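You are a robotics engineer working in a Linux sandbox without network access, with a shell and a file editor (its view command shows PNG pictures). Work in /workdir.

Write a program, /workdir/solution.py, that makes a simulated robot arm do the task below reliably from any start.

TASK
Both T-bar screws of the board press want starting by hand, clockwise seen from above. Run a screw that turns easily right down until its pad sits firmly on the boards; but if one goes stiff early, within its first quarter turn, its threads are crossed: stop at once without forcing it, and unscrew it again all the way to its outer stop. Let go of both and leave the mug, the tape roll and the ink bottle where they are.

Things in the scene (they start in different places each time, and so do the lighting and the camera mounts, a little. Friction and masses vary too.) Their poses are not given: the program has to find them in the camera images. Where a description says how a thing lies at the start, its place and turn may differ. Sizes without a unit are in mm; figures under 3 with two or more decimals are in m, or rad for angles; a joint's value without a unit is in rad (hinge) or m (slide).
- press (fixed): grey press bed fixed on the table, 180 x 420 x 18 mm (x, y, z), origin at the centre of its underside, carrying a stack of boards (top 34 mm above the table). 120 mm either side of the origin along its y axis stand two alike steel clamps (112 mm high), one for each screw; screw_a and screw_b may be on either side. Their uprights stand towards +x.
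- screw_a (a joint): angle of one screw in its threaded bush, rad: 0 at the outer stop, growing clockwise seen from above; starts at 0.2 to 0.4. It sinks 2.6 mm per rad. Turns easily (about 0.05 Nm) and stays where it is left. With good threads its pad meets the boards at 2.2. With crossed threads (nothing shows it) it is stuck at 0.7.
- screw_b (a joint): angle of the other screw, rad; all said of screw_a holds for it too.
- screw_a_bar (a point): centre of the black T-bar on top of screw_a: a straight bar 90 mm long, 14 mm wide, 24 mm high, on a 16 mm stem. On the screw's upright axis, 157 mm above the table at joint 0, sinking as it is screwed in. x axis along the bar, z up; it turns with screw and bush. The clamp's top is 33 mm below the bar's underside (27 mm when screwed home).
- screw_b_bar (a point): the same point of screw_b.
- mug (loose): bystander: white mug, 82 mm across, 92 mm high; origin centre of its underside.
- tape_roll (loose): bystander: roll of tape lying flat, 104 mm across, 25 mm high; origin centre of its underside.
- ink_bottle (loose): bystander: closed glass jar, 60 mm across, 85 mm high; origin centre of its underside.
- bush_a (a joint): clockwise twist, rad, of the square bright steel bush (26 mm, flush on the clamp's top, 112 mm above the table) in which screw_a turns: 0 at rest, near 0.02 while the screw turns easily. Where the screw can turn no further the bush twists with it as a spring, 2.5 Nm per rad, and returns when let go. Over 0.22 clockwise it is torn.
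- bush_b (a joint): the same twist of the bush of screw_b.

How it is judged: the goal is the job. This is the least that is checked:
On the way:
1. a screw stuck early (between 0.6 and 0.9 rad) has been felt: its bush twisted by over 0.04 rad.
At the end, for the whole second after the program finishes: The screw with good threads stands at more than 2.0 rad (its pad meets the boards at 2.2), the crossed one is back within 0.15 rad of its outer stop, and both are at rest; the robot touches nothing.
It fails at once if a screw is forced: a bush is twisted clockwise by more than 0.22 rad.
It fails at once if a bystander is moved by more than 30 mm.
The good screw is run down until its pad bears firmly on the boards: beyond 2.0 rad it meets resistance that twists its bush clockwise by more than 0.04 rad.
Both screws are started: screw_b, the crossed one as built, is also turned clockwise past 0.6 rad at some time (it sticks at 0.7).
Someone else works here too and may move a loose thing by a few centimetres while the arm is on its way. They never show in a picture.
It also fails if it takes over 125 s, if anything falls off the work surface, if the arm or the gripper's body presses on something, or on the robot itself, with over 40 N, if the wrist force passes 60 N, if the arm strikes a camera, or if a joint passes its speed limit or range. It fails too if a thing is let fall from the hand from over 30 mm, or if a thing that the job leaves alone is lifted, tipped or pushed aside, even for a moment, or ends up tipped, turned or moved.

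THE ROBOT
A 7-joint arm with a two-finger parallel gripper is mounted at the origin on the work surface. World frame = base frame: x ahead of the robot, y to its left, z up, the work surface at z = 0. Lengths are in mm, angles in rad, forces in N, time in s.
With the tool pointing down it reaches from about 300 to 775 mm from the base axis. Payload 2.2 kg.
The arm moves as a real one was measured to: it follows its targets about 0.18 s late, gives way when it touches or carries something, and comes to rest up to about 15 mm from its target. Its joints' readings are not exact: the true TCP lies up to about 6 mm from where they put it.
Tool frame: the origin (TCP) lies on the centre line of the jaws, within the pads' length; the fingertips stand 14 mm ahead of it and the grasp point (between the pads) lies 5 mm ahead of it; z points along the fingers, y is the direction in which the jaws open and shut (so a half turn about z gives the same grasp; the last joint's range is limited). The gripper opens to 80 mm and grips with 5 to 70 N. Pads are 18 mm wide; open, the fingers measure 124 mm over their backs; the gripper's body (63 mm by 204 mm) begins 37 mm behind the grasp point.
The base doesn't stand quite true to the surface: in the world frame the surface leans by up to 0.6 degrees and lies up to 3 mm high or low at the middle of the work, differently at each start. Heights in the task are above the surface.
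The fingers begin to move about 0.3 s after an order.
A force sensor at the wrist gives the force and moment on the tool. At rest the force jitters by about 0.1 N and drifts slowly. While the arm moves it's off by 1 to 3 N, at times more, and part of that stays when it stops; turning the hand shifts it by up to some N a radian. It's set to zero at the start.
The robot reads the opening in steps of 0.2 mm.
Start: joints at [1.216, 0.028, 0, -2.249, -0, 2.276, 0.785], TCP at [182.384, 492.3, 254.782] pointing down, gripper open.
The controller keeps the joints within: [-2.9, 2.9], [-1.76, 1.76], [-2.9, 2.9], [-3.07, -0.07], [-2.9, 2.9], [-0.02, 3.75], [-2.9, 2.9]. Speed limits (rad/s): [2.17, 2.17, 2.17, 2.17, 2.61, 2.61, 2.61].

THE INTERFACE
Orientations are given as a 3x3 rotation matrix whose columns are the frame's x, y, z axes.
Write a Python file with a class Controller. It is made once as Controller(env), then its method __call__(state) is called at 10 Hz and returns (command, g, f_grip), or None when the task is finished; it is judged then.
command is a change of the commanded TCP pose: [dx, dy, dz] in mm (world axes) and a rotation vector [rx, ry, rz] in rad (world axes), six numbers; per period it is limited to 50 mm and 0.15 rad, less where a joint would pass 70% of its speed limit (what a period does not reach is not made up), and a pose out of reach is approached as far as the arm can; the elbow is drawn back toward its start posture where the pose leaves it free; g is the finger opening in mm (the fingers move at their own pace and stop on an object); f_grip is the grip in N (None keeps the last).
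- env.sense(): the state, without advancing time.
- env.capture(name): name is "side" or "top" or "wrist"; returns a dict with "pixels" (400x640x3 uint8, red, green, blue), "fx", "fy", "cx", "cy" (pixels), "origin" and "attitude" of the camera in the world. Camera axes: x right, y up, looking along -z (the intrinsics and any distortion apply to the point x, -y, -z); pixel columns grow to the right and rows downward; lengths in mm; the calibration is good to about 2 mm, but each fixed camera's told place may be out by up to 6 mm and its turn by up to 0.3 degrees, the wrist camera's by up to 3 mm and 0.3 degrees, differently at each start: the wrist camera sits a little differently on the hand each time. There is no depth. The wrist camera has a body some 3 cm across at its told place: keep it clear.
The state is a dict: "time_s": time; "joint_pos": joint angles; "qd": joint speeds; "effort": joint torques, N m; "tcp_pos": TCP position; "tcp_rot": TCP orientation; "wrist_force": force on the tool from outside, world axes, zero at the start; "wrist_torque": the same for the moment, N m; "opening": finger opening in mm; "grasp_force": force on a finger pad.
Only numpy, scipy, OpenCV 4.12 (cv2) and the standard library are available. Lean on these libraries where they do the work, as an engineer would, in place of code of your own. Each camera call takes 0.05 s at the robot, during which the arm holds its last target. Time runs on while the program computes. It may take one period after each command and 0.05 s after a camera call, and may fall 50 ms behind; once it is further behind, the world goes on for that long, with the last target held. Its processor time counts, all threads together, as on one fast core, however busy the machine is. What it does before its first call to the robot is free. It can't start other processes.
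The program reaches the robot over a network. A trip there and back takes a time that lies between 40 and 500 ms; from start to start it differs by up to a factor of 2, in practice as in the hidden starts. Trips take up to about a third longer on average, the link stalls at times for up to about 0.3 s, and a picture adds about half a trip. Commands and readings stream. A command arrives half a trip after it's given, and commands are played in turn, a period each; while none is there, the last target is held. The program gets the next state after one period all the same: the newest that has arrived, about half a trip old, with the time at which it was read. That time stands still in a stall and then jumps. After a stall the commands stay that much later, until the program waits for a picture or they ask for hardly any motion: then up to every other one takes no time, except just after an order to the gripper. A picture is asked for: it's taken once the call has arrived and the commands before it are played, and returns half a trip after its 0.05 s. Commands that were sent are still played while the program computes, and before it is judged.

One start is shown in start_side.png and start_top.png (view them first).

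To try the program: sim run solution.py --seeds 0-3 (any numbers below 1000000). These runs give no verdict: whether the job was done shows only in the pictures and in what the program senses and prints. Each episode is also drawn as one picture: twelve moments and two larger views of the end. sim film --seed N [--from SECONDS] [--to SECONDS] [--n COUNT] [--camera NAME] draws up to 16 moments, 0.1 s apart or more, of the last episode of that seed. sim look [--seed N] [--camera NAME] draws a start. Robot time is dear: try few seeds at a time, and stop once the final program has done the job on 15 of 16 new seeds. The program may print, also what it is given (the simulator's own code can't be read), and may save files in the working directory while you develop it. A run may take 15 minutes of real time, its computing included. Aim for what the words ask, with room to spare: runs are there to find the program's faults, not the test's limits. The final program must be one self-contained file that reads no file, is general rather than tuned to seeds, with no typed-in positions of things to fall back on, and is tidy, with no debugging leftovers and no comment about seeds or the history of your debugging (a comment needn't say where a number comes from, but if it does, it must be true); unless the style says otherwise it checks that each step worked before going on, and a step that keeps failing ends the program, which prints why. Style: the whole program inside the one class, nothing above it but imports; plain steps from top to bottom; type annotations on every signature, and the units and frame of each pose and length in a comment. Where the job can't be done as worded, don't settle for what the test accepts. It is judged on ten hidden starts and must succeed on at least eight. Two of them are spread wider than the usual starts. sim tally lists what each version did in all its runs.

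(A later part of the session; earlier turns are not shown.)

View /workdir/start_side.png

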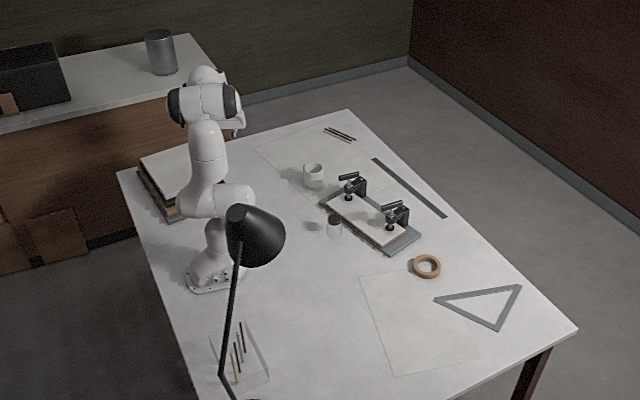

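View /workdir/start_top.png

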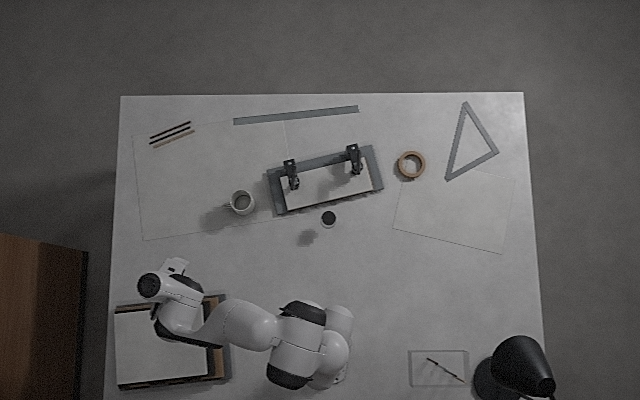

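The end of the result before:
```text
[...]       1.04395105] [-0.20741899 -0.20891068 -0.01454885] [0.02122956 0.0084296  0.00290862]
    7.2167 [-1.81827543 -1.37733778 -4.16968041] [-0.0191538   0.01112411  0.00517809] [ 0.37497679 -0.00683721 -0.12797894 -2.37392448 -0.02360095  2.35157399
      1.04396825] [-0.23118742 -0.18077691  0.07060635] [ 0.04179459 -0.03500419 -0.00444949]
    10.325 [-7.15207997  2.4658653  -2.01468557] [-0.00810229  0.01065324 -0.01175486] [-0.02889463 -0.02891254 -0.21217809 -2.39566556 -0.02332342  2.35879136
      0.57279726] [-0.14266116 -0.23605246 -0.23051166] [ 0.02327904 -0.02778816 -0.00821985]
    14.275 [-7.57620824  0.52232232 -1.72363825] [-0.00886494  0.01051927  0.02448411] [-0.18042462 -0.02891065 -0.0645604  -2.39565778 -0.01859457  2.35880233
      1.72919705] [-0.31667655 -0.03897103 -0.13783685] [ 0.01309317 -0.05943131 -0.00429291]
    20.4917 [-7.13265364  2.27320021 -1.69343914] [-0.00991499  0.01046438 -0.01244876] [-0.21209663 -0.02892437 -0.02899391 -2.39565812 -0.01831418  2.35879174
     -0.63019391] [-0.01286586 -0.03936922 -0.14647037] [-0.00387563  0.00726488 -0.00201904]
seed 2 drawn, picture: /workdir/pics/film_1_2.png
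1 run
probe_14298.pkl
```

```bash
cd /workdir; python3 -c "
import cv2,numpy as np,pickle
np.set_printoptions(precision=3,suppress=True,linewidth=200)
log,p=pickle.load(open('d/probe_14298.pkl','rb'))
im=[c['pixels'][:,:,::-1] for n,c,s in p[3:]]
cv2.imwrite('m.png',np.vstack([np.hstack(im[i:i+2]) for i in range(0,6,2)]))
for n,c,s in p[2:-1]: print(s['tcp_rot'].T@(c['origin']-s['tcp_pos']), (s['tcp_rot'].T@c['attitude']).ravel())
for s in log[::2]: print(round(s['time_s'],2),s['tcp_pos'],s['wrist_force'],s['wrist_torque'],s['joint_pos'][6].round(3))
"
```

View /workdir/m.png

```text
[ 81.424 -12.798 -77.833] [ 0.     0.93   0.368  1.    -0.    -0.     0.     0.368 -0.93 ]
[ 81.426 -12.824 -77.833] [ 0.001  0.93   0.368  1.    -0.001 -0.     0.     0.368 -0.93 ]
[ 81.421 -12.803 -77.829] [ 0.     0.93   0.368  1.    -0.    -0.     0.     0.368 -0.93 ]
[ 81.421 -12.804 -77.812] [ 0.     0.93   0.368  1.    -0.     0.     0.     0.368 -0.93 ]
[ 81.414 -12.802 -77.821] [ 0.     0.93   0.368  1.    -0.    -0.     0.     0.368 -0.93 ]
[ 81.418 -12.787 -77.843] [ 0.     0.93   0.368  1.    -0.    -0.     0.     0.368 -0.93 ]
0.0 [182.243 491.95  253.68 ] [0. 0. 0.] [ 0.001  0.004 -0.002] 0.785
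1.2 [182.236 491.945 253.674] [-0.082  0.014 -0.045] [ 0.003 -0.     0.003] 0.785
1.4 [182.255 491.937 253.678] [-0.016  0.081 -0.038] [ 0.006 -0.003 -0.006] 0.785
1.6 [185.31  489.868 252.721] [-0.325  0.487 -0.028] [ 0.034  0.043 -0.002] 0.785
1.8 [197.881 480.465 250.054] [-0.352  0.399 -0.303] [0.055 0.003 0.004] 0.789
2.0 [217.076 461.213 251.346] [-0.744  0.675 -0.376] [ 0.025 -0.011 -0.006] 0.806
2.18 [237.429 437.323 255.303] [ 0.264  1.466 -0.155] [ 0.041 -0.009 -0.003] 0.827
2.39 [265.309 403.492 260.014] [-0.829  0.343 -0.03 ] [ 0.02  -0.009 -0.006] 0.856
2.59 [296.416 365.559 264.618] [0.083 0.258 0.17 ] [-0.    -0.031 -0.001] 0.887
2.8 [329.688 322.735 270.   ] [-0.55  -0.251 -1.16 ] [ 0.    -0.025 -0.004] 0.918
3.0 [361.305 281.126 275.369] [ 0.299 -0.505  0.367] [-0.009 -0.036 -0.011] 0.945
3.19 [388.135 241.732 278.175] [-0.185 -0.521  0.072] [-0.033 -0.039 -0.006] 0.967
3.39 [412.013 204.06  281.672] [-0.184 -0.589  0.349] [-0.043 -0.03  -0.012] 0.988
3.59 [431.262 174.028 289.167] [-0.07  -0.513  0.233] [-0.041 -0.004 -0.008] 1.005
3.8 [449.605 147.979 294.673] [0.002 0.017 0.782] [-0.056 -0.007 -0.014] 1.022
3.99 [463.587 130.372 296.144] [ 0.309  0.003 -0.083] [-0.036 -0.016 -0.007] 1.034
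4.2 [472.887 119.307 296.421] [-0.235 -0.33   0.214] [-0.036 -0.021 -0.012] 1.04
4.38 [475.338 116.766 296.451] [-0.091 -0.253  0.039] [-0.011  0.001 -0.003] 1.042
4.6 [475.244 117.582 296.685] [-0.107 -0.035  0.149] [ 0.011  0.012 -0.003] 1.044
4.79 [475.231 117.452 296.895] [-0.055 -0.042  0.118] [0.011 0.017 0.004] 1.044
5.0 [475.245 117.331 296.933] [-0.09  -0.08  -0.052] [ 0.016  0.004 -0.006] 1.044
5.61 [475.197 117.451 296.916] [-0.154 -0.197  0.073] [0.021 0.007 0.003] 1.044
5.82 [475.175 117.524 296.874] [-0.099 -0.138  0.235] [0.012 0.004 0.002] 1.044
6.02 [475.073 117.563 290.459] [-0.47  -0.168  0.924] [ 0.013  0.022 -0.008] 1.044
6.21 [477.33  118.603 261.476] [-0.328  0.035  0.054] [ 0.04  -0.037 -0.006] 1.044
6.42 [477.704 118.804 229.578] [-0.316 -0.243 -1.33 ] [ 0.041 -0.025 -0.008] 1.044
6.62 [478.093 118.719 225.788] [-0.579 -0.427 -0.11 ] [ 0.039  0.007 -0.013] 1.044
6.81 [478.204 118.537 225.822] [-0.233 -0.394  0.012] [ 0.038 -0.028 -0.004] 1.044
7.0 [478.199 118.581 225.834] [-0.202 -0.169 -0.006] [ 0.04  -0.035  0.001] 1.044
7.22 [478.182 118.623 225.83 ] [-0.231 -0.181  0.071] [ 0.042 -0.035 -0.004] 1.044
7.79 [478.184 118.638 225.835] [-0.329 -0.14   0.112] [ 0.044 -0.03   0.   ] 1.044
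7.99 [478.23  118.449 225.839] [-0.488  0.062  0.086] [ 0.063 -0.031  0.001] 1.044
8.22 [480.308 109.741 225.842] [-0.508  0.082  0.114] [ 0.086 -0.022 -0.01 ] 1.037
8.41 [483.484  86.614 225.11 ] [0.253 0.552 0.001] [ 0.103 -0.043  0.002] 0.993
8.61 [484.726  46.325 224.793] [ 0.111  0.034 -0.917] [ 0.062 -0.047 -0.004] 0.913
8.82 [484.213  -7.378 225.638] [-0.487 -0.704 -0.042] [ 0.002 -0.046  0.001] 0.804
9.03 [481.399 -56.242 225.922] [-0.55  -1.112 -0.151] [-0.031 -0.046 -0.003] 0.704
9.22 [476.229 -93.613 226.117] [ 0.333 -0.815 -1.057] [-0.045 -0.028 -0.003] 0.626
9.42 [ 472.921 -113.55   226.999] [-0.551 -0.661  0.11 ] [-0.05  -0.017 -0.006] 0.583
9.62 [ 472.496 -118.748  227.812] [-0.309 -0.37   0.026] [ 0.    -0.011 -0.006] 0.573
9.81 [ 472.82  -117.55   227.871] [-0.203 -0.082 -0.12 ] [ 0.023 -0.026 -0.003] 0.573
10.02 [ 472.895 -117.292  227.92 ] [-0.25  -0.187 -0.154] [ 0.018 -0.018  0.002] 0.573
10.22 [ 472.854 -117.474  227.956] [-0.249 -0.171 -0.041] [ 0.022 -0.019  0.006] 0.573
10.88 [ 472.847 -117.627  228.074] [-0.245 -0.29  -0.135] [ 0.017 -0.022 -0.001] 0.573
11.09 [ 472.864 -117.541  228.076] [-0.236 -0.198 -0.059] [ 0.026 -0.028  0.   ] 0.573
11.28 [ 472.78  -117.905  228.097] [-0.337  0.021  0.163] [ 0.019 -0.03   0.003] 0.573
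11.47 [ 472.421 -119.317  228.109] [-0.348 -0.351  0.172] [ 0.014 -0.022 -0.002] 0.585
11.68 [ 472.333 -119.71   228.144] [-0.502 -0.372 -0.221] [ 0.014 -0.03  -0.001] 0.652
11.88 [ 472.467 -119.164  228.148] [-0.001 -0.315  0.16 ] [ 0.015 -0.026 -0.005] 0.764
12.08 [ 472.523 -118.994  228.181] [-0.205  0.181 -0.048] [ 0.02  -0.025  0.003] 0.911
12.29 [ 472.538 -118.952  228.203] [-0.17  -0.434  0.046] [ 0.015 -0.041 -0.01 ] 1.074
12.48 [ 472.556 -118.879  228.21 ] [-0.105 -0.712 -0.067] [ 0.025 -0.05   0.002] 1.229
12.68 [ 472.565 -118.862  228.227] [-0.457 -0.134  0.457] [ 0.01  -0.044 -0.005] 1.383
12.88 [ 472.553 -118.9    228.23 ] [-0.335  0.357  0.146] [ 0.008 -0.052 -0.012] 1.519
13.09 [ 472.542 -118.974  228.245] [-0.297  0.062  0.068] [ 0.019 -0.052 -0.003] 1.629
13.28 [ 472.516 -119.086  228.255] [-0.233  0.304 -0.008] [ 0.017 -0.056 -0.014] 1.695
13.48 [ 472.469 -119.249  228.255] [-0.468 -0.12   0.125] [ 0.02  -0.061 -0.   ] 1.724
13.68 [ 472.43  -119.422  228.26 ] [-0.391  0.007 -0.013] [ 0.008 -0.06  -0.007] 1.728
13.87 [ 472.418 -119.471  228.265] [-0.216 -0.008 -0.05 ] [ 0.005 -0.055  0.001] 1.729
14.09 [ 472.419 -119.47   228.269] [-0.298 -0.083 -0.06 ] [ 0.003 -0.07  -0.005] 1.729
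14.28 [ 472.424 -119.478  228.276] [-0.317 -0.039 -0.138] [ 0.013 -0.059 -0.004] 1.729
14.89 [ 472.413 -119.48   228.271] [-0.396  0.141 -0.146] [ 0.003 -0.072 -0.   ] 1.729
15.1 [ 472.426 -119.427  228.276] [-0.494  0.153  0.015] [ 0.01  -0.056  0.005] 1.729
15.29 [ 472.56  -118.944  228.286] [-0.456 -0.073  0.111] [ 0.011 -0.061 -0.006] 1.729
15.48 [ 472.889 -117.586  228.28 ] [-0.504 -0.069  0.358] [ 0.015 -0.061 -0.009] 1.725
15.7 [ 473.044 -116.976  228.283] [-0.308  0.021  0.273] [ 0.019 -0.064 -0.007] 1.678
15.9 [ 472.936 -117.411  228.286] [-0.127  0.315  0.081] [ 0.011 -0.066  0.006] 1.606
16.07 [ 472.909 -117.55   228.296] [-0.452  0.064 -0.001] [ 0.015 -0.051 -0.007] 1.527
16.29 [ 472.894 -117.6    228.293] [-0.13   0.027 -0.019] [ 0.021 -0.048 -0.006] 1.41
16.49 [ 472.876 -117.688  228.296] [-0.259 -0.602 -0.132] [ 0.018 -0.049 -0.004] 1.285
16.7 [ 472.846 -117.798  228.296] [-0.694 -0.126  0.099] [ 0.026 -0.039 -0.001] 1.142
16.79 [ 472.832 -117.831  228.287] [-0.474 -0.378 -0.076] [ 0.028 -0.04  -0.002] 1.074
17.07 [ 472.795 -118.01   228.295] [0.103 0.089 0.139] [ 0.013 -0.039  0.022] 0.865
17.27 [ 472.833 -117.826  228.282] [-0.065  0.026  0.099] [ 0.029 -0.029 -0.01 ] 0.775
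17.5 [ 472.821 -117.883  228.287] [-0.031 -0.361 -0.36 ] [ 0.023 -0.025  0.004] 0.598
17.7 [ 472.771 -118.109  228.293] [-0.106 -0.434 -0.291] [ 0.028 -0.014 -0.002] 0.436
17.89 [ 472.756 -118.153  228.292] [-0.249 -0.345 -0.117] [ 0.022 -0.012  0.   ] 0.282
18.09 [ 472.753 -118.166  228.289] [ 0.06  -0.081  0.035] [ 0.02  -0.006  0.001] 0.126
18.29 [ 472.748 -118.179  228.291] [0.071 0.094 0.114] [ 0.016 -0.009  0.001] -0.021
18.49 [ 472.747 -118.169  228.288] [ 0.158  0.129 -0.288] [ 0.009  0.001 -0.002] -0.158
18.69 [ 472.759 -118.143  228.29 ] [ 0.323 -0.327  0.49 ] [ 0.006 -0.005 -0.001] -0.28
18.9 [ 472.769 -118.094  228.294] [ 0.152 -0.052 -0.205] [-0.003 -0.002 -0.007] -0.391
18.97 [ 472.78  -118.081  228.301] [ 0.064  0.237 -0.197] [-0.001 -0.002  0.008] -0.423
19.29 [ 472.789 -117.982  228.285] [ 0.052 -0.222  0.033] [-0.011  0.005  0.006] -0.545
19.49 [ 472.818 -117.916  228.301] [ 0.039 -0.113 -0.214] [-0.016  0.007  0.004] -0.594
19.68 [ 472.829 -117.849  228.294] [-0.1   -0.164  0.018] [-0.001  0.006 -0.004] -0.62
19.89 [ 472.856 -117.766  228.297] [-0.131 -0.084 -0.128] [-0.009 -0.003  0.009] -0.629
20.09 [ 472.867 -117.714  228.295] [-0.009 -0.058  0.039] [-0.005 -0.003  0.002] -0.63
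20.3 [ 472.868 -117.713  228.294] [-0.039 -0.102 -0.021] [-0.014  0.004 -0.012] -0.63
20.49 [ 472.867 -117.727  228.307] [-0.013 -0.039 -0.146] [-0.004  0.007 -0.002] -0.63
```

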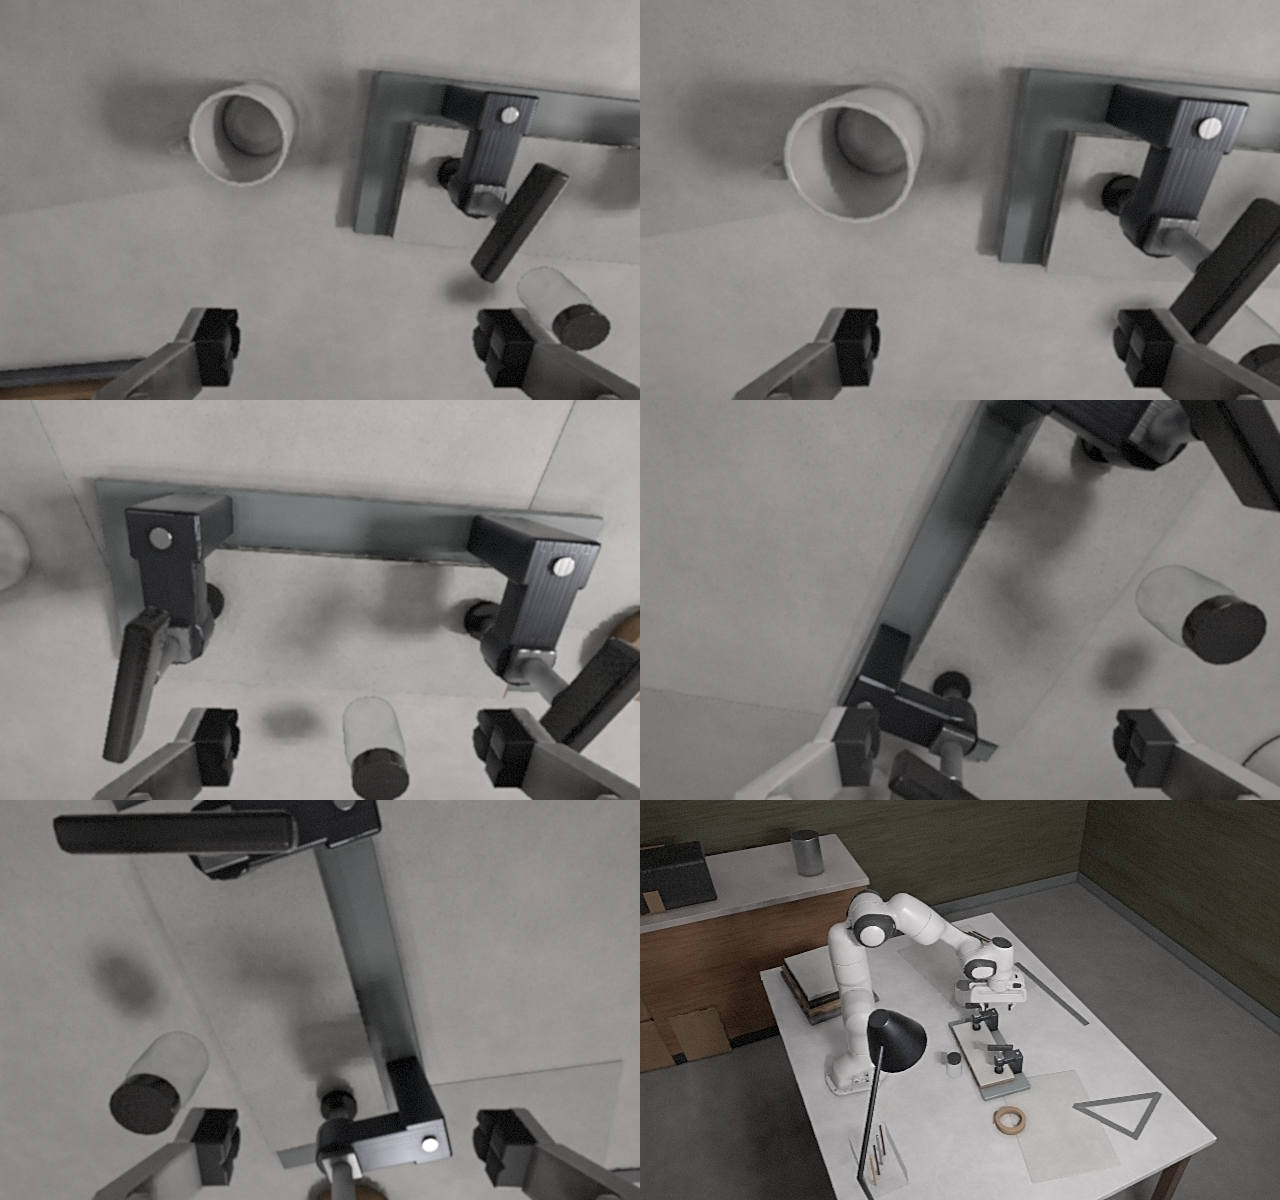

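```bash
cd /workdir; cat > u.py <<'E'
import cv2,numpy as np,pickle
np.set_printoptions(precision=3,suppress=True,linewidth=200)
def proj(c,P):
    q=(np.asarray(P,float)-c['origin'])@c['attitude']
    return np.stack([c['cx']+c['fx']*q[...,0]/-q[...,2],c['cy']+c['fy']*q[...,1]/q[...,2]],-1)
def rect(c,z,x0,x1,y0,y1,s):
    X,Y=np.meshgrid(np.arange(x1,x0,-s),np.arange(y1,y0,-s),indexing='ij')
    uv=proj(c,np.stack([X,Y,X*0+z],-1)).astype('f4')
    return cv2.remap(c['pixels'][:,:,::-1].copy(),uv,None,cv2.INTER_CUBIC)
E
python3 -c "
from u import *
log,p=pickle.load(open('d/probe_14298.pkl','rb'))
o=[]
for i,z in ((0,18),(0,112),(5,18),(5,112),(3,169),(5,169),(5,34),(3,112)):
    im=rect(p[i][1],z,280,600,-380,160,0.8)
    for x in range(300,600,50): cv2.line(im,(0,int((600-x)/.8)),(700,int((600-x)/.8)),(0,200,0),1)
    for y in range(-350,160,50): cv2.line(im,(int((160-y)/.8),0),(int((160-y)/.8),700),(0,200,0),1)
    o.append(im)
cv2.imwrite('m.png',np.vstack([np.hstack(o[i:i+2]) for i in range(0,8,2)]))
"
```

View /workdir/m.png

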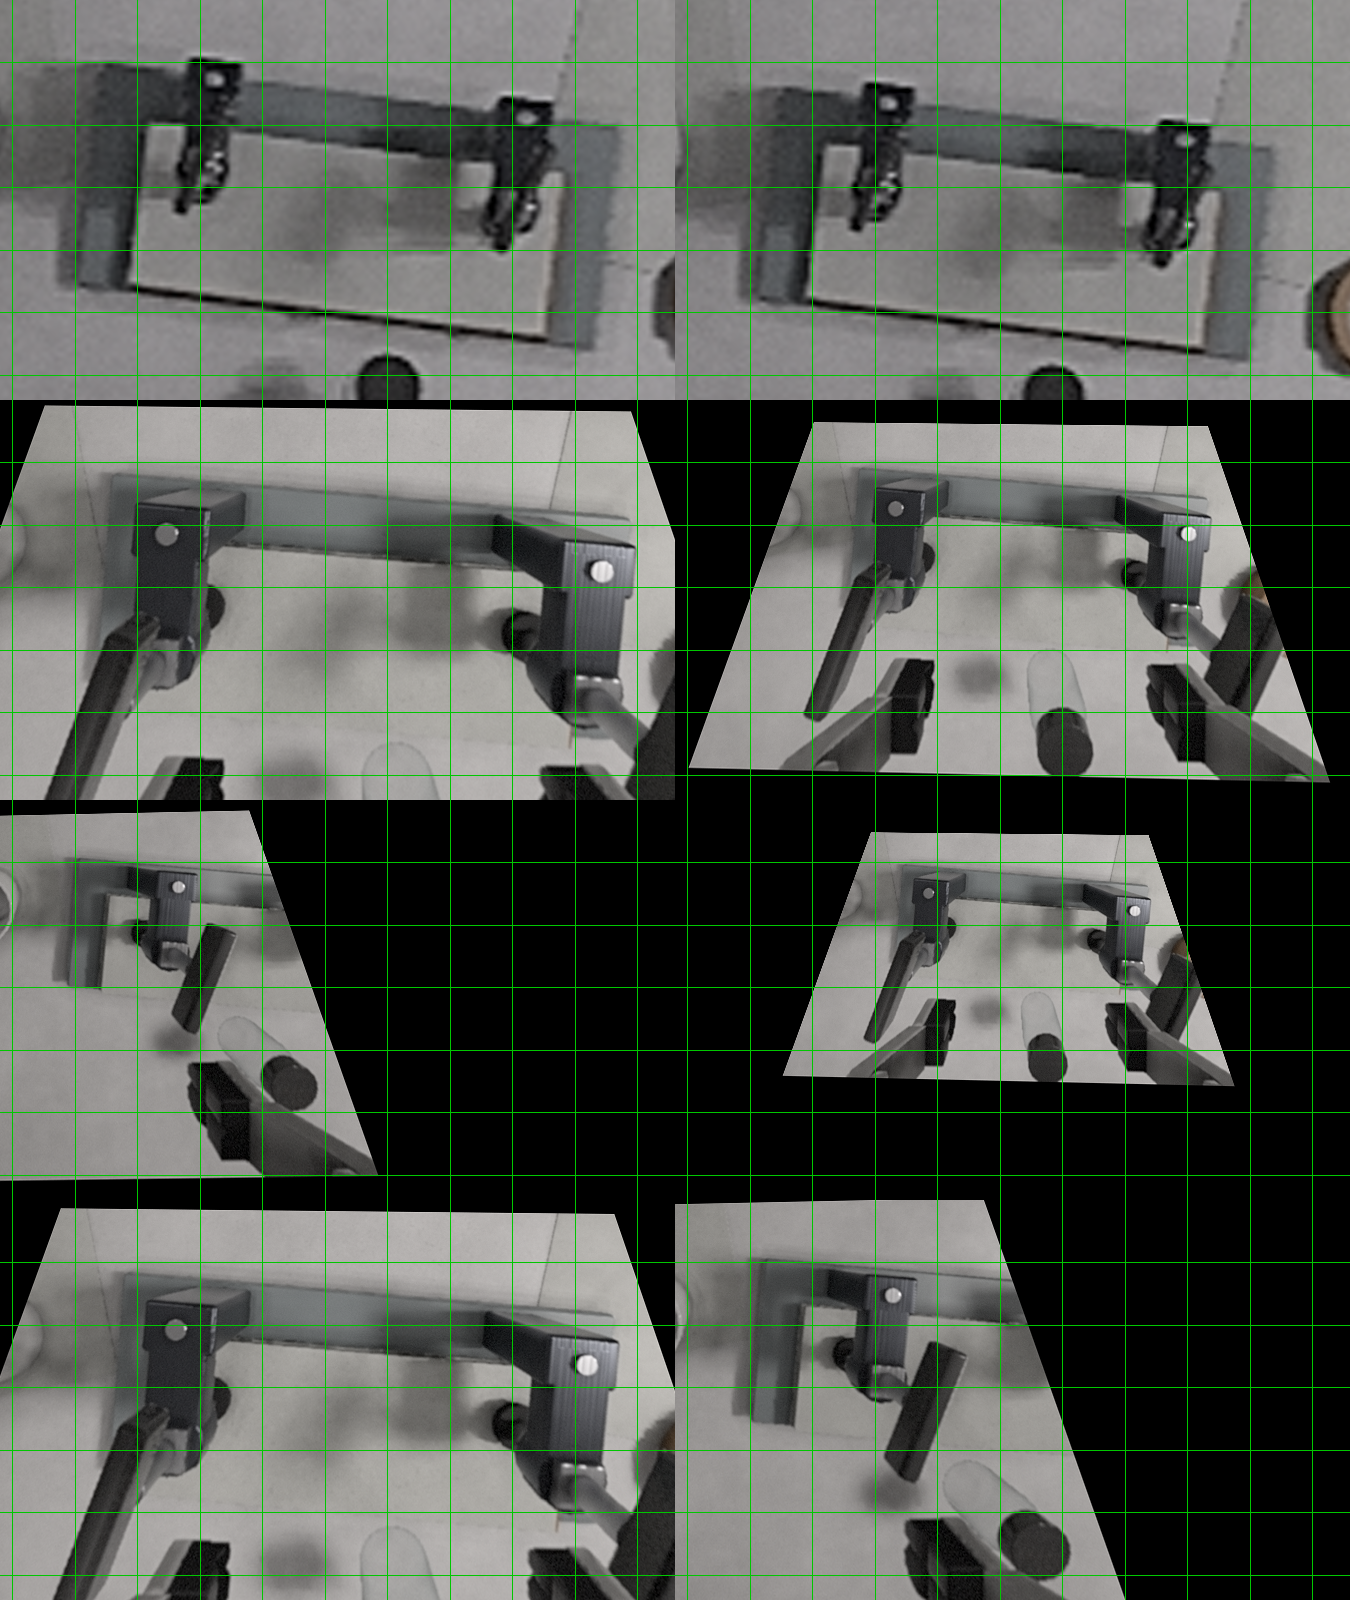

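```bash
cd /workdir; cat > solution.py <<'E'
import itertools
from typing import Any, Generator

import cv2
import numpy as np
from scipy.ndimage import map_coordinates
from scipy.optimize import minimize
from scipy.spatial.transform import Rotation


class Controller:
    """Starts both T-bar screws of the board press by feel.

    Lengths are in mm, angles in rad, forces in N, torques in Nm. Poses are in the
    world frame unless a comment says otherwise. A yaw is the heading of a frame's
    x axis, anticlockwise seen from above; a screw's angle and turn grow clockwise.
    A bar pose is [x, y, z, yaw] of the bar's centre. Steps that take time are
    generators, which yield one command per period.
    """

    # The press: mm, in its own frame.
    SCREW_Y = 120.0
    BAR_Z = 156.0
    BAR_HALF_SIZE = np.array([45.0, 7.0, 12.0])
    # The screws.
    SINK = 2.6  # mm per rad
    BUSH_STIFFNESS = 2.5  # Nm per rad
    START_ANGLE = 0.3  # rad from the outer stop, give or take 0.1
    SEAT_ANGLE = 2.2  # rad from the outer stop
    STIFF_TORQUE = 0.19  # Nm: well above easy turning, a third of what tears a bush
    SEAT_TORQUE = 0.30  # Nm: the pad bears firmly
    # The hand.
    CLEAR_Z = 225.0  # mm, TCP height at which the fingertips pass over the bars
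    LOOK_Z = 290.0  # mm, TCP height for wrist pictures
    GRASP_ABOVE = 3.0  # mm, TCP above the bar's centre
    OPEN = 56.0  # mm between the pads
    GRIP = 50.0  # N
    WRIST_LIMIT = 2.8  # rad, usable range of the last joint either way

    def __init__(self, env: Any) -> None:
        self.env = env
        self.state: dict = {}
        self.opening = 80.0  # mm, as last ordered
        self.target_pos = np.zeros(3)  # mm, commanded TCP position
        self.target_rot = Rotation.identity()  # commanded TCP orientation
        self.force_zero = np.zeros(3)  # N, wrist reading with the hand free
        self.torque_zero = np.zeros(3)  # Nm, likewise
        self.steps = self.run()

    def __call__(self, state: dict) -> tuple | None:
        self.state = state
        return next(self.steps, None)

    # ------------------------------------------------------------------ the job

    def run(self) -> Generator:
        """Do the job; if a step fails, say why and leave the hand clear."""
        self.target_pos = np.array(self.state["tcp_pos"])
        self.target_rot = Rotation.from_matrix(self.state["tcp_rot"])
        try:
            press = self.find_press()
            bars = yield from self.find_bars(press)
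            turns = []
            for bar in bars:
                turns.append((yield from self.start_screw(bar)))
            yield from self.check_bars(press, bars, turns)
            print(f"Done after {self.state['time_s']:.0f} s.")
        except RuntimeError as reason:
            print(f"Stopped: {reason}")
            self.opening = 80.0
            yield from self.wait(20)
            yield from self.rise()

    def start_screw(self, bar: np.ndarray) -> Generator:
        """Seat one screw, or back it out if it is crossed; return its net turn (rad)."""
        yield from self.take_hold(bar)
        turn = yield from self.turn_until_stiff(bar, 0.0, +1, self.STIFF_TORQUE)
        if self.START_ANGLE + turn < np.pi / 2:
            stuck = turn
            turn = yield from self.turn_until_stiff(bar, turn, -1, self.STIFF_TORQUE)
            if turn > -0.05:
                raise RuntimeError("the crossed screw jams short of its outer stop")
            print(f"Crossed: stiff after {stuck:.2f} rad, unscrewed {stuck - turn:.2f} rad.")
        else:
            turn = yield from self.turn_until_stiff(bar, turn, +1, self.SEAT_TORQUE)
            if self.START_ANGLE + turn < self.SEAT_ANGLE - 0.3:
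                raise RuntimeError("the screw jams before its pad can be on the boards")
            print(f"Good: seated after {turn:.2f} rad.")
        yield from self.let_go()
        return turn

    # ------------------------------------------------------------------- seeing

    def picture(self, camera: str) -> dict:
        """A camera's picture and calibration, with its log brightness added."""
        view = dict(self.env.capture(camera))
        grey = cv2.cvtColor(view["pixels"], cv2.COLOR_RGB2GRAY).astype(np.float32)
        view["light"] = np.log(cv2.GaussianBlur(grey, (0, 0), 0.8) + 10.0)
        return view

    @staticmethod
    def project(view: dict, points: np.ndarray) -> np.ndarray:
        """Pixels (column, row) of world points (mm)."""
        local = (points - view["origin"]) @ view["attitude"]  # mm, camera frame
        slope = local[..., :2] / local[..., 2:]
        return slope * [-view["fx"], view["fy"]] + [view["cx"], view["cy"]]

    def find_press(self) -> np.ndarray:
        """The press's [x, y, yaw], to a centimetre or so, from the top camera."""
        for _ in range(3):
            score, press = self.match_press(self.picture("top"))
            if score > 0.45:
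                return press
        raise RuntimeError(f"the press is not to be seen (match {score:.2f})")

    def match_press(self, view: dict) -> tuple[float, np.ndarray]:
        """Slide plans of the bed and of the clamps over the picture: (match, [x, y, yaw])."""
        cell, half = 4.0, 60  # mm per map cell; cells from a plan's centre to its edge
        x, y = np.meshgrid(np.arange(0, 1040, cell), np.arange(-680, 680, cell), indexing="ij")
        maps = []
        for z in (26.0, 112.0):  # mm: between bed and boards; the clamps' tops
            pixels = self.project(view, np.dstack([x, y, np.full_like(x, z)]))
            maps.append(cv2.remap(view["light"], pixels.astype(np.float32), None,
                                  cv2.INTER_LINEAR, borderMode=cv2.BORDER_REPLICATE))
        dx, dy = cell * np.mgrid[-half:half + 1, -half:half + 1]
        best = (-1.0, np.zeros(3))
        for yaw in np.arange(-1.2, 1.21, 0.04):
            u = dx * np.cos(yaw) + dy * np.sin(yaw)  # mm, press frame x
            v = np.abs(dy * np.cos(yaw) - dx * np.sin(yaw))  # mm, press frame |y|
            bed = (np.abs(u) < 90) & (v < 210) & ~((u < 40) & (v < 168))
            clamps = (np.abs(u - 30) < 52) & (np.abs(v - self.SCREW_Y) < 18)
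            match = sum(cv2.matchTemplate(flat, -dark.astype(np.float32), cv2.TM_CCOEFF_NORMED)
                        for flat, dark in zip(maps, (bed, clamps))) / 2
            _, score, _, (column, row) = cv2.minMaxLoc(match)
            if score > best[0]:
                centre = (row + half, column + half)
                best = (score, np.array([x[centre], y[centre], yaw]))
        return best

    @staticmethod
    def on_press(press: np.ndarray, x: float, y: float, z: float) -> np.ndarray:
        """World position (mm) of a point given in the press frame (mm)."""
        return Rotation.from_euler("z", press[2]).apply([x, y, z]) + [press[0], press[1], 0.0]

    def look(self, press: np.ndarray, y: float) -> Generator:
        """Return a wrist picture taken above the screws' line at y (mm, press frame)."""
        station = self.on_press(press, -25.0, y - 12.0, self.LOOK_Z)  # mm, TCP
        reach = np.hypot(*station[:2])
        station[:2] *= np.clip(reach, 340.0, 720.0) / reach
        yield from self.move(station, press[2])
        return self.picture("wrist")

    def find_bars(self, press: np.ndarray) -> Generator:
        """Return both bar poses. Seen from either side, a bar stands clear of its clamp."""
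        for aside in (115.0, 85.0):  # mm from a screw to its outer viewpoint
            views = []
            for y in (self.SCREW_Y + aside, 0.0, -self.SCREW_Y - aside):
                views.append((yield from self.look(press, y)))
            fits = [self.fit_bar(pair, self.on_press(press, 0.0, y, self.BAR_Z))
                    for pair, y in ((views[1:], -self.SCREW_Y), (views[:2], self.SCREW_Y))]
            scores, bars = zip(*fits)
            spacing = np.linalg.norm(bars[0][:3] - bars[1][:3])  # mm
            if (min(scores) > 0.5 and abs(spacing - 2 * self.SCREW_Y) < 8
                    and all(abs(bar[2] - self.BAR_Z) < 14 for bar in bars)):
                return bars
        raise RuntimeError(f"the T-bars are not to be made out (matches {np.round(scores, 2)})")

    def fit_bar(self, views: list[dict], near: np.ndarray) -> tuple[float, np.ndarray]:
        """Fit the bar's outline in the views, near a world point (mm): (match, bar pose)."""
        shifts = np.arange(-18.0, 19.0, 4.5)
        grid = itertools.product(shifts, shifts, (-5.0, 5.0), np.arange(0, np.pi, 0.12))
        poses = np.array(list(grid)) + [*near, 0.0]
        rough = poses[np.argsort(self.outline_match(views, poses, 5.0))[-3:]]
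        fits = [minimize(lambda pose: -self.outline_match(views, pose[None], 2.0)[0], start,
                         method="Nelder-Mead",
                         options={"initial_simplex": start + np.eye(5, 4) * [3, 3, 3, 0.06],
                                  "xatol": 0.05, "fatol": 1e-3})
                for start in rough]
        best = min(fits, key=lambda fit: fit.fun)
        return -best.fun, best.x

    def outline_match(self, views: list[dict], poses: np.ndarray, gap: float) -> np.ndarray:
        """For each bar pose, how much darker (-1 to 1) the views are `gap` pixels
        inside the bar's outline than as far outside it."""
        signs = np.array(list(itertools.product((-1, 1), repeat=3)))
        tail, head = np.nonzero(np.abs(signs[:, None] - signs).sum(axis=2) == 2)
        turns = Rotation.from_euler("z", poses[:, 3:]).as_matrix()
        corners = poses[:, None, :3] + (signs * self.BAR_HALF_SIZE) @ turns.transpose(0, 2, 1)
        along = np.linspace(0.1, 0.9, 9)[:, None]
        match = np.zeros(len(poses))
        for view in views:
            pixels = self.project(view, corners)
            start, edge = pixels[:, tail], pixels[:, head] - pixels[:, tail]
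            length = np.linalg.norm(edge, axis=2) + 1e-9
            normal = edge[..., ::-1] * [1, -1] / length[..., None]
            # An edge belongs to the outline if no corner lies beyond it.
            beyond = (normal @ pixels.transpose(0, 2, 1)).max(axis=2) - (normal * start).sum(axis=2)
            outline = np.nonzero(beyond < 1e-6)
            samples = start[outline][:, None] + along * edge[outline][:, None]
            outside, inside = (
                map_coordinates(view["light"], (samples + side * normal[outline][:, None]).T[::-1],
                                order=1, mode="nearest") for side in (gap, -gap))
            contrast = np.tanh((outside - inside) / 0.7).mean(axis=0)
            weight = np.sqrt(length[outline])
            match += np.bincount(outline[0], contrast * weight) / np.bincount(outline[0], weight)
        return match / len(views)

    def check_bars(self, press: np.ndarray, bars: tuple, turns: list[float]) -> Generator:
        """Confirm by eye that both bars stand as the hand turned them."""
        view = yield from self.look(press, 0.0)
        for bar, turn in zip(bars, turns):
            expected = self.turned(bar, turn)
            _, seen = self.fit_bar([view], expected[:3])
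            error = (expected[3] - seen[3] + np.pi / 2) % np.pi - np.pi / 2  # rad, clockwise
            print(f"Bar seen turned by {turn + error:.2f} rad, felt {turn:.2f} rad.")
            if abs(error) > 0.15:
                raise RuntimeError("a bar does not stand as the hand turned it")

    # ------------------------------------------------------------------- moving

    def command(self, shift: np.ndarray, spin: np.ndarray) -> tuple:
        """One period's command: shift (mm) and rotation vector (rad) of the TCP."""
        self.target_pos = self.target_pos + shift
        self.target_rot = Rotation.from_rotvec(spin) * self.target_rot
        return np.concatenate([shift, spin]), self.opening, self.GRIP

    def wait(self, periods: int) -> Generator:
        for _ in range(periods):
            yield self.command(np.zeros(3), np.zeros(3))

    def settle(self) -> Generator:
        """Wait for the commands to be played and the arm to come to rest."""
        yield from self.wait(6)
        moved_at = self.state["time_s"]
        for _ in range(30):
            yield from self.wait(1)
            if np.abs(self.state["qd"]).max() > 0.02:
                moved_at = self.state["time_s"]
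            if self.state["time_s"] - moved_at > 0.15:
                return

    def glide(self, shift: np.ndarray, spin: np.ndarray) -> Generator:
        """Shift (mm) and spin (rotation vector, rad) the TCP's target smoothly."""
        distance, angle = np.linalg.norm(shift), np.linalg.norm(spin)
        periods = int(max(distance / 20, np.sqrt(distance), angle / 0.08, 10 * np.sqrt(angle))) + 1
        for share in np.diff(1 - np.cos(np.linspace(0, np.pi, periods + 1))) / 2:
            yield self.command(shift * share, spin * share)

    def hand_yaw(self) -> float:
        return float(np.arctan2(self.state["tcp_rot"][1][0], self.state["tcp_rot"][0][0]))

    def wrist_angle_at(self, pos: np.ndarray, yaw: float) -> float:
        """About where the last joint (rad) stands with the hand pointing down at pos (mm)."""
        return float((np.pi / 4 + np.arctan2(pos[1], pos[0]) - yaw + np.pi) % (2 * np.pi) - np.pi)

    def move(self, pos: np.ndarray, yaw: float) -> Generator:
        """Take the TCP to pos (mm), pointing down, turning the way the last joint allows."""
        here = self.state["tcp_pos"]
        swing = (np.arctan2(pos[1], pos[0]) - np.arctan2(here[1], here[0])
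                 - self.wrist_angle_at(pos, yaw) + self.wrist_angle_at(here, self.hand_yaw()))
        rest = (Rotation.from_euler("xz", [np.pi, yaw - swing]) * self.target_rot.inv()).as_rotvec()
        yield from self.glide(pos - self.target_pos, np.array([0.0, 0.0, swing + rest[2]]))
        yield from self.settle()
        if np.linalg.norm(pos - self.state["tcp_pos"]) > 30:
            raise RuntimeError(f"the arm does not reach {np.round(pos)}")

    def trim(self, pos: np.ndarray, yaw: float, tolerance: float) -> Generator:
        """Take out what the arm sags short of pos (mm) and yaw, to a tolerance (mm)."""
        goal = Rotation.from_euler("xz", [np.pi, yaw])
        for _ in range(4):
            shift = pos - self.state["tcp_pos"]
            spin = (goal * Rotation.from_matrix(self.state["tcp_rot"]).inv()).as_rotvec()
            if np.linalg.norm(shift) < tolerance and np.linalg.norm(spin) < 0.03:
                return
            yield from self.glide(0.8 * shift, 0.8 * spin)
            yield from self.settle()
        if np.linalg.norm(pos - self.state["tcp_pos"]) > tolerance + 4:
            raise RuntimeError(f"the arm does not settle at {np.round(pos)}")

    def rise(self) -> Generator:
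        lift = max(self.CLEAR_Z - self.state["tcp_pos"][2], 0.0)  # mm
        yield from self.glide(np.array([0.0, 0.0, lift]), np.zeros(3))
        yield from self.settle()

    # ------------------------------------------------------ handling the screws

    def turned(self, bar: np.ndarray, turn: float) -> np.ndarray:
        """The bar's pose after a clockwise turn (rad)."""
        return bar - [0.0, 0.0, self.SINK * turn, turn]

    def load(self) -> tuple[np.ndarray, float]:
        """Force on the hand (N, world axes) and torque resisting a clockwise turn (Nm)."""
        torque = self.state["wrist_torque"] - self.torque_zero
        return (self.state["wrist_force"] - self.force_zero,
                float(-torque @ self.state["tcp_rot"][:, 2]))

    def give_way(self) -> np.ndarray:
        """A small shift (mm) that eases the force between the hand and the screw."""
        force, _ = self.load()
        size = np.linalg.norm(force)
        if size > 40:
            raise RuntimeError(f"the hand presses on the screw with {size:.0f} N")
        return force / max(size, 2.0) * np.clip(0.04 * (size - 2.0), 0.0, 0.6)

    def take_hold(self, bar: np.ndarray, back: float = 0.55, ahead: float = 2.15) -> Generator:
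        """Grip the bar at its centre, whichever way round leaves the last joint more
        room to turn `back` and `ahead` (rad)."""
        grasp = bar[:3] + [0.0, 0.0, self.GRASP_ABOVE]  # mm, TCP
        above = np.array([bar[0], bar[1], self.CLEAR_Z])  # mm, TCP
        yaw = min((bar[3], bar[3] + np.pi),
                  key=lambda way: abs(self.wrist_angle_at(grasp, way) + (ahead - back) / 2))
        for _ in range(2):
            self.opening = self.OPEN
            yield from self.move(above, yaw)
            yield from self.trim(above, yaw, 10.0)
            self.force_zero = np.array(self.state["wrist_force"])
            yield from self.glide(grasp - self.state["tcp_pos"], np.zeros(3))
            yield from self.settle()
            if np.linalg.norm(self.load()[0]) > 10:
                raise RuntimeError("the open fingers meet something beside the bar")
            yield from self.trim(grasp, yaw, 1.5)
            self.force_zero = np.array(self.state["wrist_force"])
            self.torque_zero = np.array(self.state["wrist_torque"])
            if (yield from self.close_on_bar()):
                return
            yield from self.let_go()
        raise RuntimeError("the fingers do not close on the bar")

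    def holds_bar(self) -> bool:
        width = 2 * self.BAR_HALF_SIZE[1]  # mm
        return abs(self.state["opening"] - width) < 3 and self.state["grasp_force"] > self.GRIP / 2

    def close_on_bar(self) -> Generator:
        """Close the fingers, letting the bar centre the hand; return whether it is held."""
        self.opening = 0.0
        held = 0  # periods
        for _ in range(45):
            yield self.command(self.give_way(), np.zeros(3))
            held = held + 1 if self.holds_bar() else 0
            if held >= 5:
                return True
        return False

    def turn_until_stiff(self, bar: np.ndarray, turn: float, way: int, torque: float) -> Generator:
        """Turn the held bar, already turned by `turn` (rad) from pose `bar`, clockwise
        (way +1) or back (-1) until it resists with `torque` (Nm); return its turn."""
        for _ in range(3):
            turn, stiff = yield from self.stroke(turn, way, torque)
            if stiff:
                return turn
            yield from self.let_go()
            yield from self.take_hold(self.turned(bar, turn), *((0.7, 1.5)[::way]))
        raise RuntimeError("the wrist keeps running out of travel")

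    def stroke(self, turn: float, way: int, torque: float) -> Generator:
        """Turn until stiff or until the last joint runs out; return (turn, whether stiff).

        The target never leads the newest reading by much more than the twist that the
        bush may still take, so a late or stalled link slows the turn but cannot force it.
        """
        yaw = self.hand_yaw()
        hand = turn + self.load()[1] / self.BUSH_STIFFNESS  # rad, the hand's turn as read
        for _ in range(400):
            hand += (yaw - self.hand_yaw() + np.pi) % (2 * np.pi) - np.pi
            yaw = self.hand_yaw()
            felt = self.load()[1]
            turn = hand - felt / self.BUSH_STIFFNESS
            if way * felt > torque:
                return turn, True
            if way * self.state["joint_pos"][6] > self.WRIST_LIMIT - 0.1:
                return turn, False
            if not self.holds_bar():
                raise RuntimeError("the bar slipped from the fingers")
            if not -1.0 < turn < self.SEAT_ANGLE + 0.3:
                raise RuntimeError("the screw turns on without meeting a stop")
            allowed = (torque - way * felt) / self.BUSH_STIFFNESS + 0.07  # rad
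            step = way * np.clip(allowed - way * self.lead(), 0.0, 0.03)  # rad, clockwise
            yield self.command(self.give_way() - [0.0, 0.0, self.SINK * step],
                               np.array([0.0, 0.0, -step]))
        raise RuntimeError("the screw neither turns nor goes stiff")

    def lead(self) -> float:
        """How far (rad, clockwise) the hand's target is ahead of its newest reading."""
        return float((Rotation.from_matrix(self.state["tcp_rot"]) * self.target_rot.inv()).as_rotvec()[2])

    def let_go(self) -> Generator:
        """Ease the twist off the bush, open the fingers and rise clear of the bar."""
        unwind = self.lead() + self.load()[1] / self.BUSH_STIFFNESS  # rad, anticlockwise
        yield from self.glide(np.zeros(3), np.array([0.0, 0.0, unwind]))
        yield from self.wait(4)
        self.opening = self.OPEN
        for _ in range(40):
            yield from self.wait(1)
            if self.state["opening"] > self.OPEN - 5:
                yield from self.rise()
                return
        raise RuntimeError("the fingers do not open")
E
cat > devtail.py <<'E'

_Base=Controller
class Controller(_Base):
    def __init__(s,env):
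        super().__init__(env); s.log=[]; s.pics=[]; s.ev=[]
    def picture(s,c):
        v=super().picture(c); s.pics.append({k:x for k,x in v.items() if k!='light'}); return v
    def match_press(s,v):
        r=super().match_press(v); print('press',round(r[0],2),r[1].round(2)); return r
    def fit_bar(s,v,n):
        r=super().fit_bar(v,n); print('bar',round(r[0],2),r[1].round(2),(r[1][:3]-n).round(1)); s.ev.append((len(s.pics),r)); return r
    def __call__(s,st):
        r=super().__call__(st)
        g=s.steps; names=[]
        while g is not None and hasattr(g,'gi_code'): names.append(g.gi_code.co_name); g=g.gi_yieldfrom
        s.log.append(dict(st,ph='/'.join(names[1:]),tp=s.target_pos,lead=s.lead(),F=s.load()[0],T=s.load()[1],cmd=r))
        if r is None:
            import pickle
            pickle.dump((s.log,s.pics,s.ev),open('d/r_%d.pkl'%(s.pics[0]['origin'][0]*100),'wb')); print('file',int(s.pics[0]['origin'][0]*100))
        return r
E
cat > t.py <<'E'
from u import *
import time, solution
C=solution.Controller(None)
log,p=pickle.load(open('d/probe_14298.pkl','rb'))
class E:
    def capture(s,i): return p[i][1]
C.env=E()
t=time.time(); r=C.match_press(C.picture(0)); print(r,time.time()-t)
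t=time.time(); print(C.fit_bar([C.picture(3),C.picture(5)],C.on_press(r[1],0,120,156)),time.time()-t)
t=time.time(); print(C.fit_bar([C.picture(3)],C.on_press(r[1],0,120,156)),time.time()-t)
for i in range(1,7):
    p[0][1]['pixels']=cv2.imread(f'pics/look_{i}.png')[:,:,::-1].copy(); print(C.match_press(C.picture(0)))
E
python3 t.py
```

```text
(0.560634195804596, array([ 436.  , -116.  ,   -0.12])) 0.17706656455993652
(np.float64(0.41899538688286125), array([452.057, -13.007, 154.163,   2.759])) 0.14559125900268555
(np.float64(0.5510679374521458), array([450.87 , -14.98 , 150.988,   2.759])) 0.09417438507080078
(0.5335017442703247, array([648.  , 152.  ,  -0.12]))
(0.5607433319091797, array([ 436.  , -116.  ,   -0.12]))
(0.5133799910545349, array([572.  , -84.  ,  -0.32]))
(0.5391669869422913, array([500.  ,  52.  ,  -0.12]))
(0.5408337116241455, array([576. ,  96. ,  -0.4]))
(0.4515138566493988, array([512. ,  16. ,  -0.2]))
```

```bash
cd /workdir; sed -i 's/min(scores) > 0.5/min(scores) > 0.3/; s/if score > 0.45/if score > 0.36/' solution.py; cat > show.py <<'E'
from u import *
import sys, itertools
from scipy.spatial.transform import Rotation as R
def draw(c,bars):
    im=cv2.resize(c['pixels'][:,:,::-1],None,fx=1,fy=1)
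    s=np.array(list(itertools.product((-1,1),repeat=3)))*[45,7,12]
    for b in bars:
        uv=proj(c,R.from_euler('z',b[3]).apply(s)+b[:3]); h=cv2.convexHull((uv*16).astype('i4'))
        cv2.polylines(im,[h],True,(0,255,0),1,cv2.LINE_AA,4)
    return im
rows=[]
for f in sys.argv[1:]:
    log,p,ev=pickle.load(open(f'd/r_{f}.pkl','rb'))
    ims=[draw(c,[e[1][1] for e in ev[:2]]) for c in p[1:4]]+[draw(p[-1],[e[1][1] for e in ev[-2:]])]
    rows+= [np.hstack(ims[:2]),np.hstack(ims[2:])] if len(sys.argv)<4 else [cv2.resize(np.hstack(ims),None,fx=.75,fy=.75,interpolation=cv2.INTER_AREA)]
cv2.imwrite('m.png',np.vstack(rows))
E
cat > lg.py <<'E'
from u import *
import sys
log,p,ev=pickle.load(open(f'd/r_{sys.argv[1]}.pkl','rb'))
a,b,k=map(float,sys.argv[2:5])
for s in log[::int(k)]:
    if a<=s['time_s']<=b: print(f"{s['time_s']:.2f} {s['ph'].replace('start_screw/','')[-26:]:26s}",s['tcp_pos'].round(1),(s['tp']-s['tcp_pos']).round(1),f"q7 {s['joint_pos'][6]:.3f} ld {s['lead']:.3f} T {s['T']:.3f}",s['F'].round(1),f"o {s['opening']:.1f} g {s['grasp_force']:.0f}")
E
cat solution.py devtail.py > dev.py; sim run dev.py --seeds 2
```

```text
seed 2: ran (76.12 s, 0.47 s of it while the program computed)
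  peaks (forces smoothed over 0.04 s; joint_speed as a share of its limit): {'wrist_N': 7.73, 'joint_speed': 0.43}
  printed:
    press 0.56 [ 4.36e+02 -1.16e+02 -1.20e-01]
    bar 0.42 [ 420.65 -248.83  148.19    2.71] [ -1.  -13.7  -7.8]
    bar 0.43 [451.65 -11.31 152.6    2.77] [  1.3 -14.4  -3.4]
    Good: seated after 1.78 rad.
    Crossed: stiff after 0.42 rad, unscrewed 0.72 rad.
    bar 0.4 [ 418.6  -231.37  155.75    0.94] [-2.  17.5 12.2]
    Bar seen turned by 1.77 rad, felt 1.78 rad.
    bar 0.58 [440.72  -1.62 144.23   3.04] [-10.9   9.7  -9.2]
    Bar seen turned by -0.27 rad, felt -0.30 rad.
    Done after 74 s.
    file 14298
seed 2 drawn, picture: /workdir/pics/film_2_2.png
1 run
```

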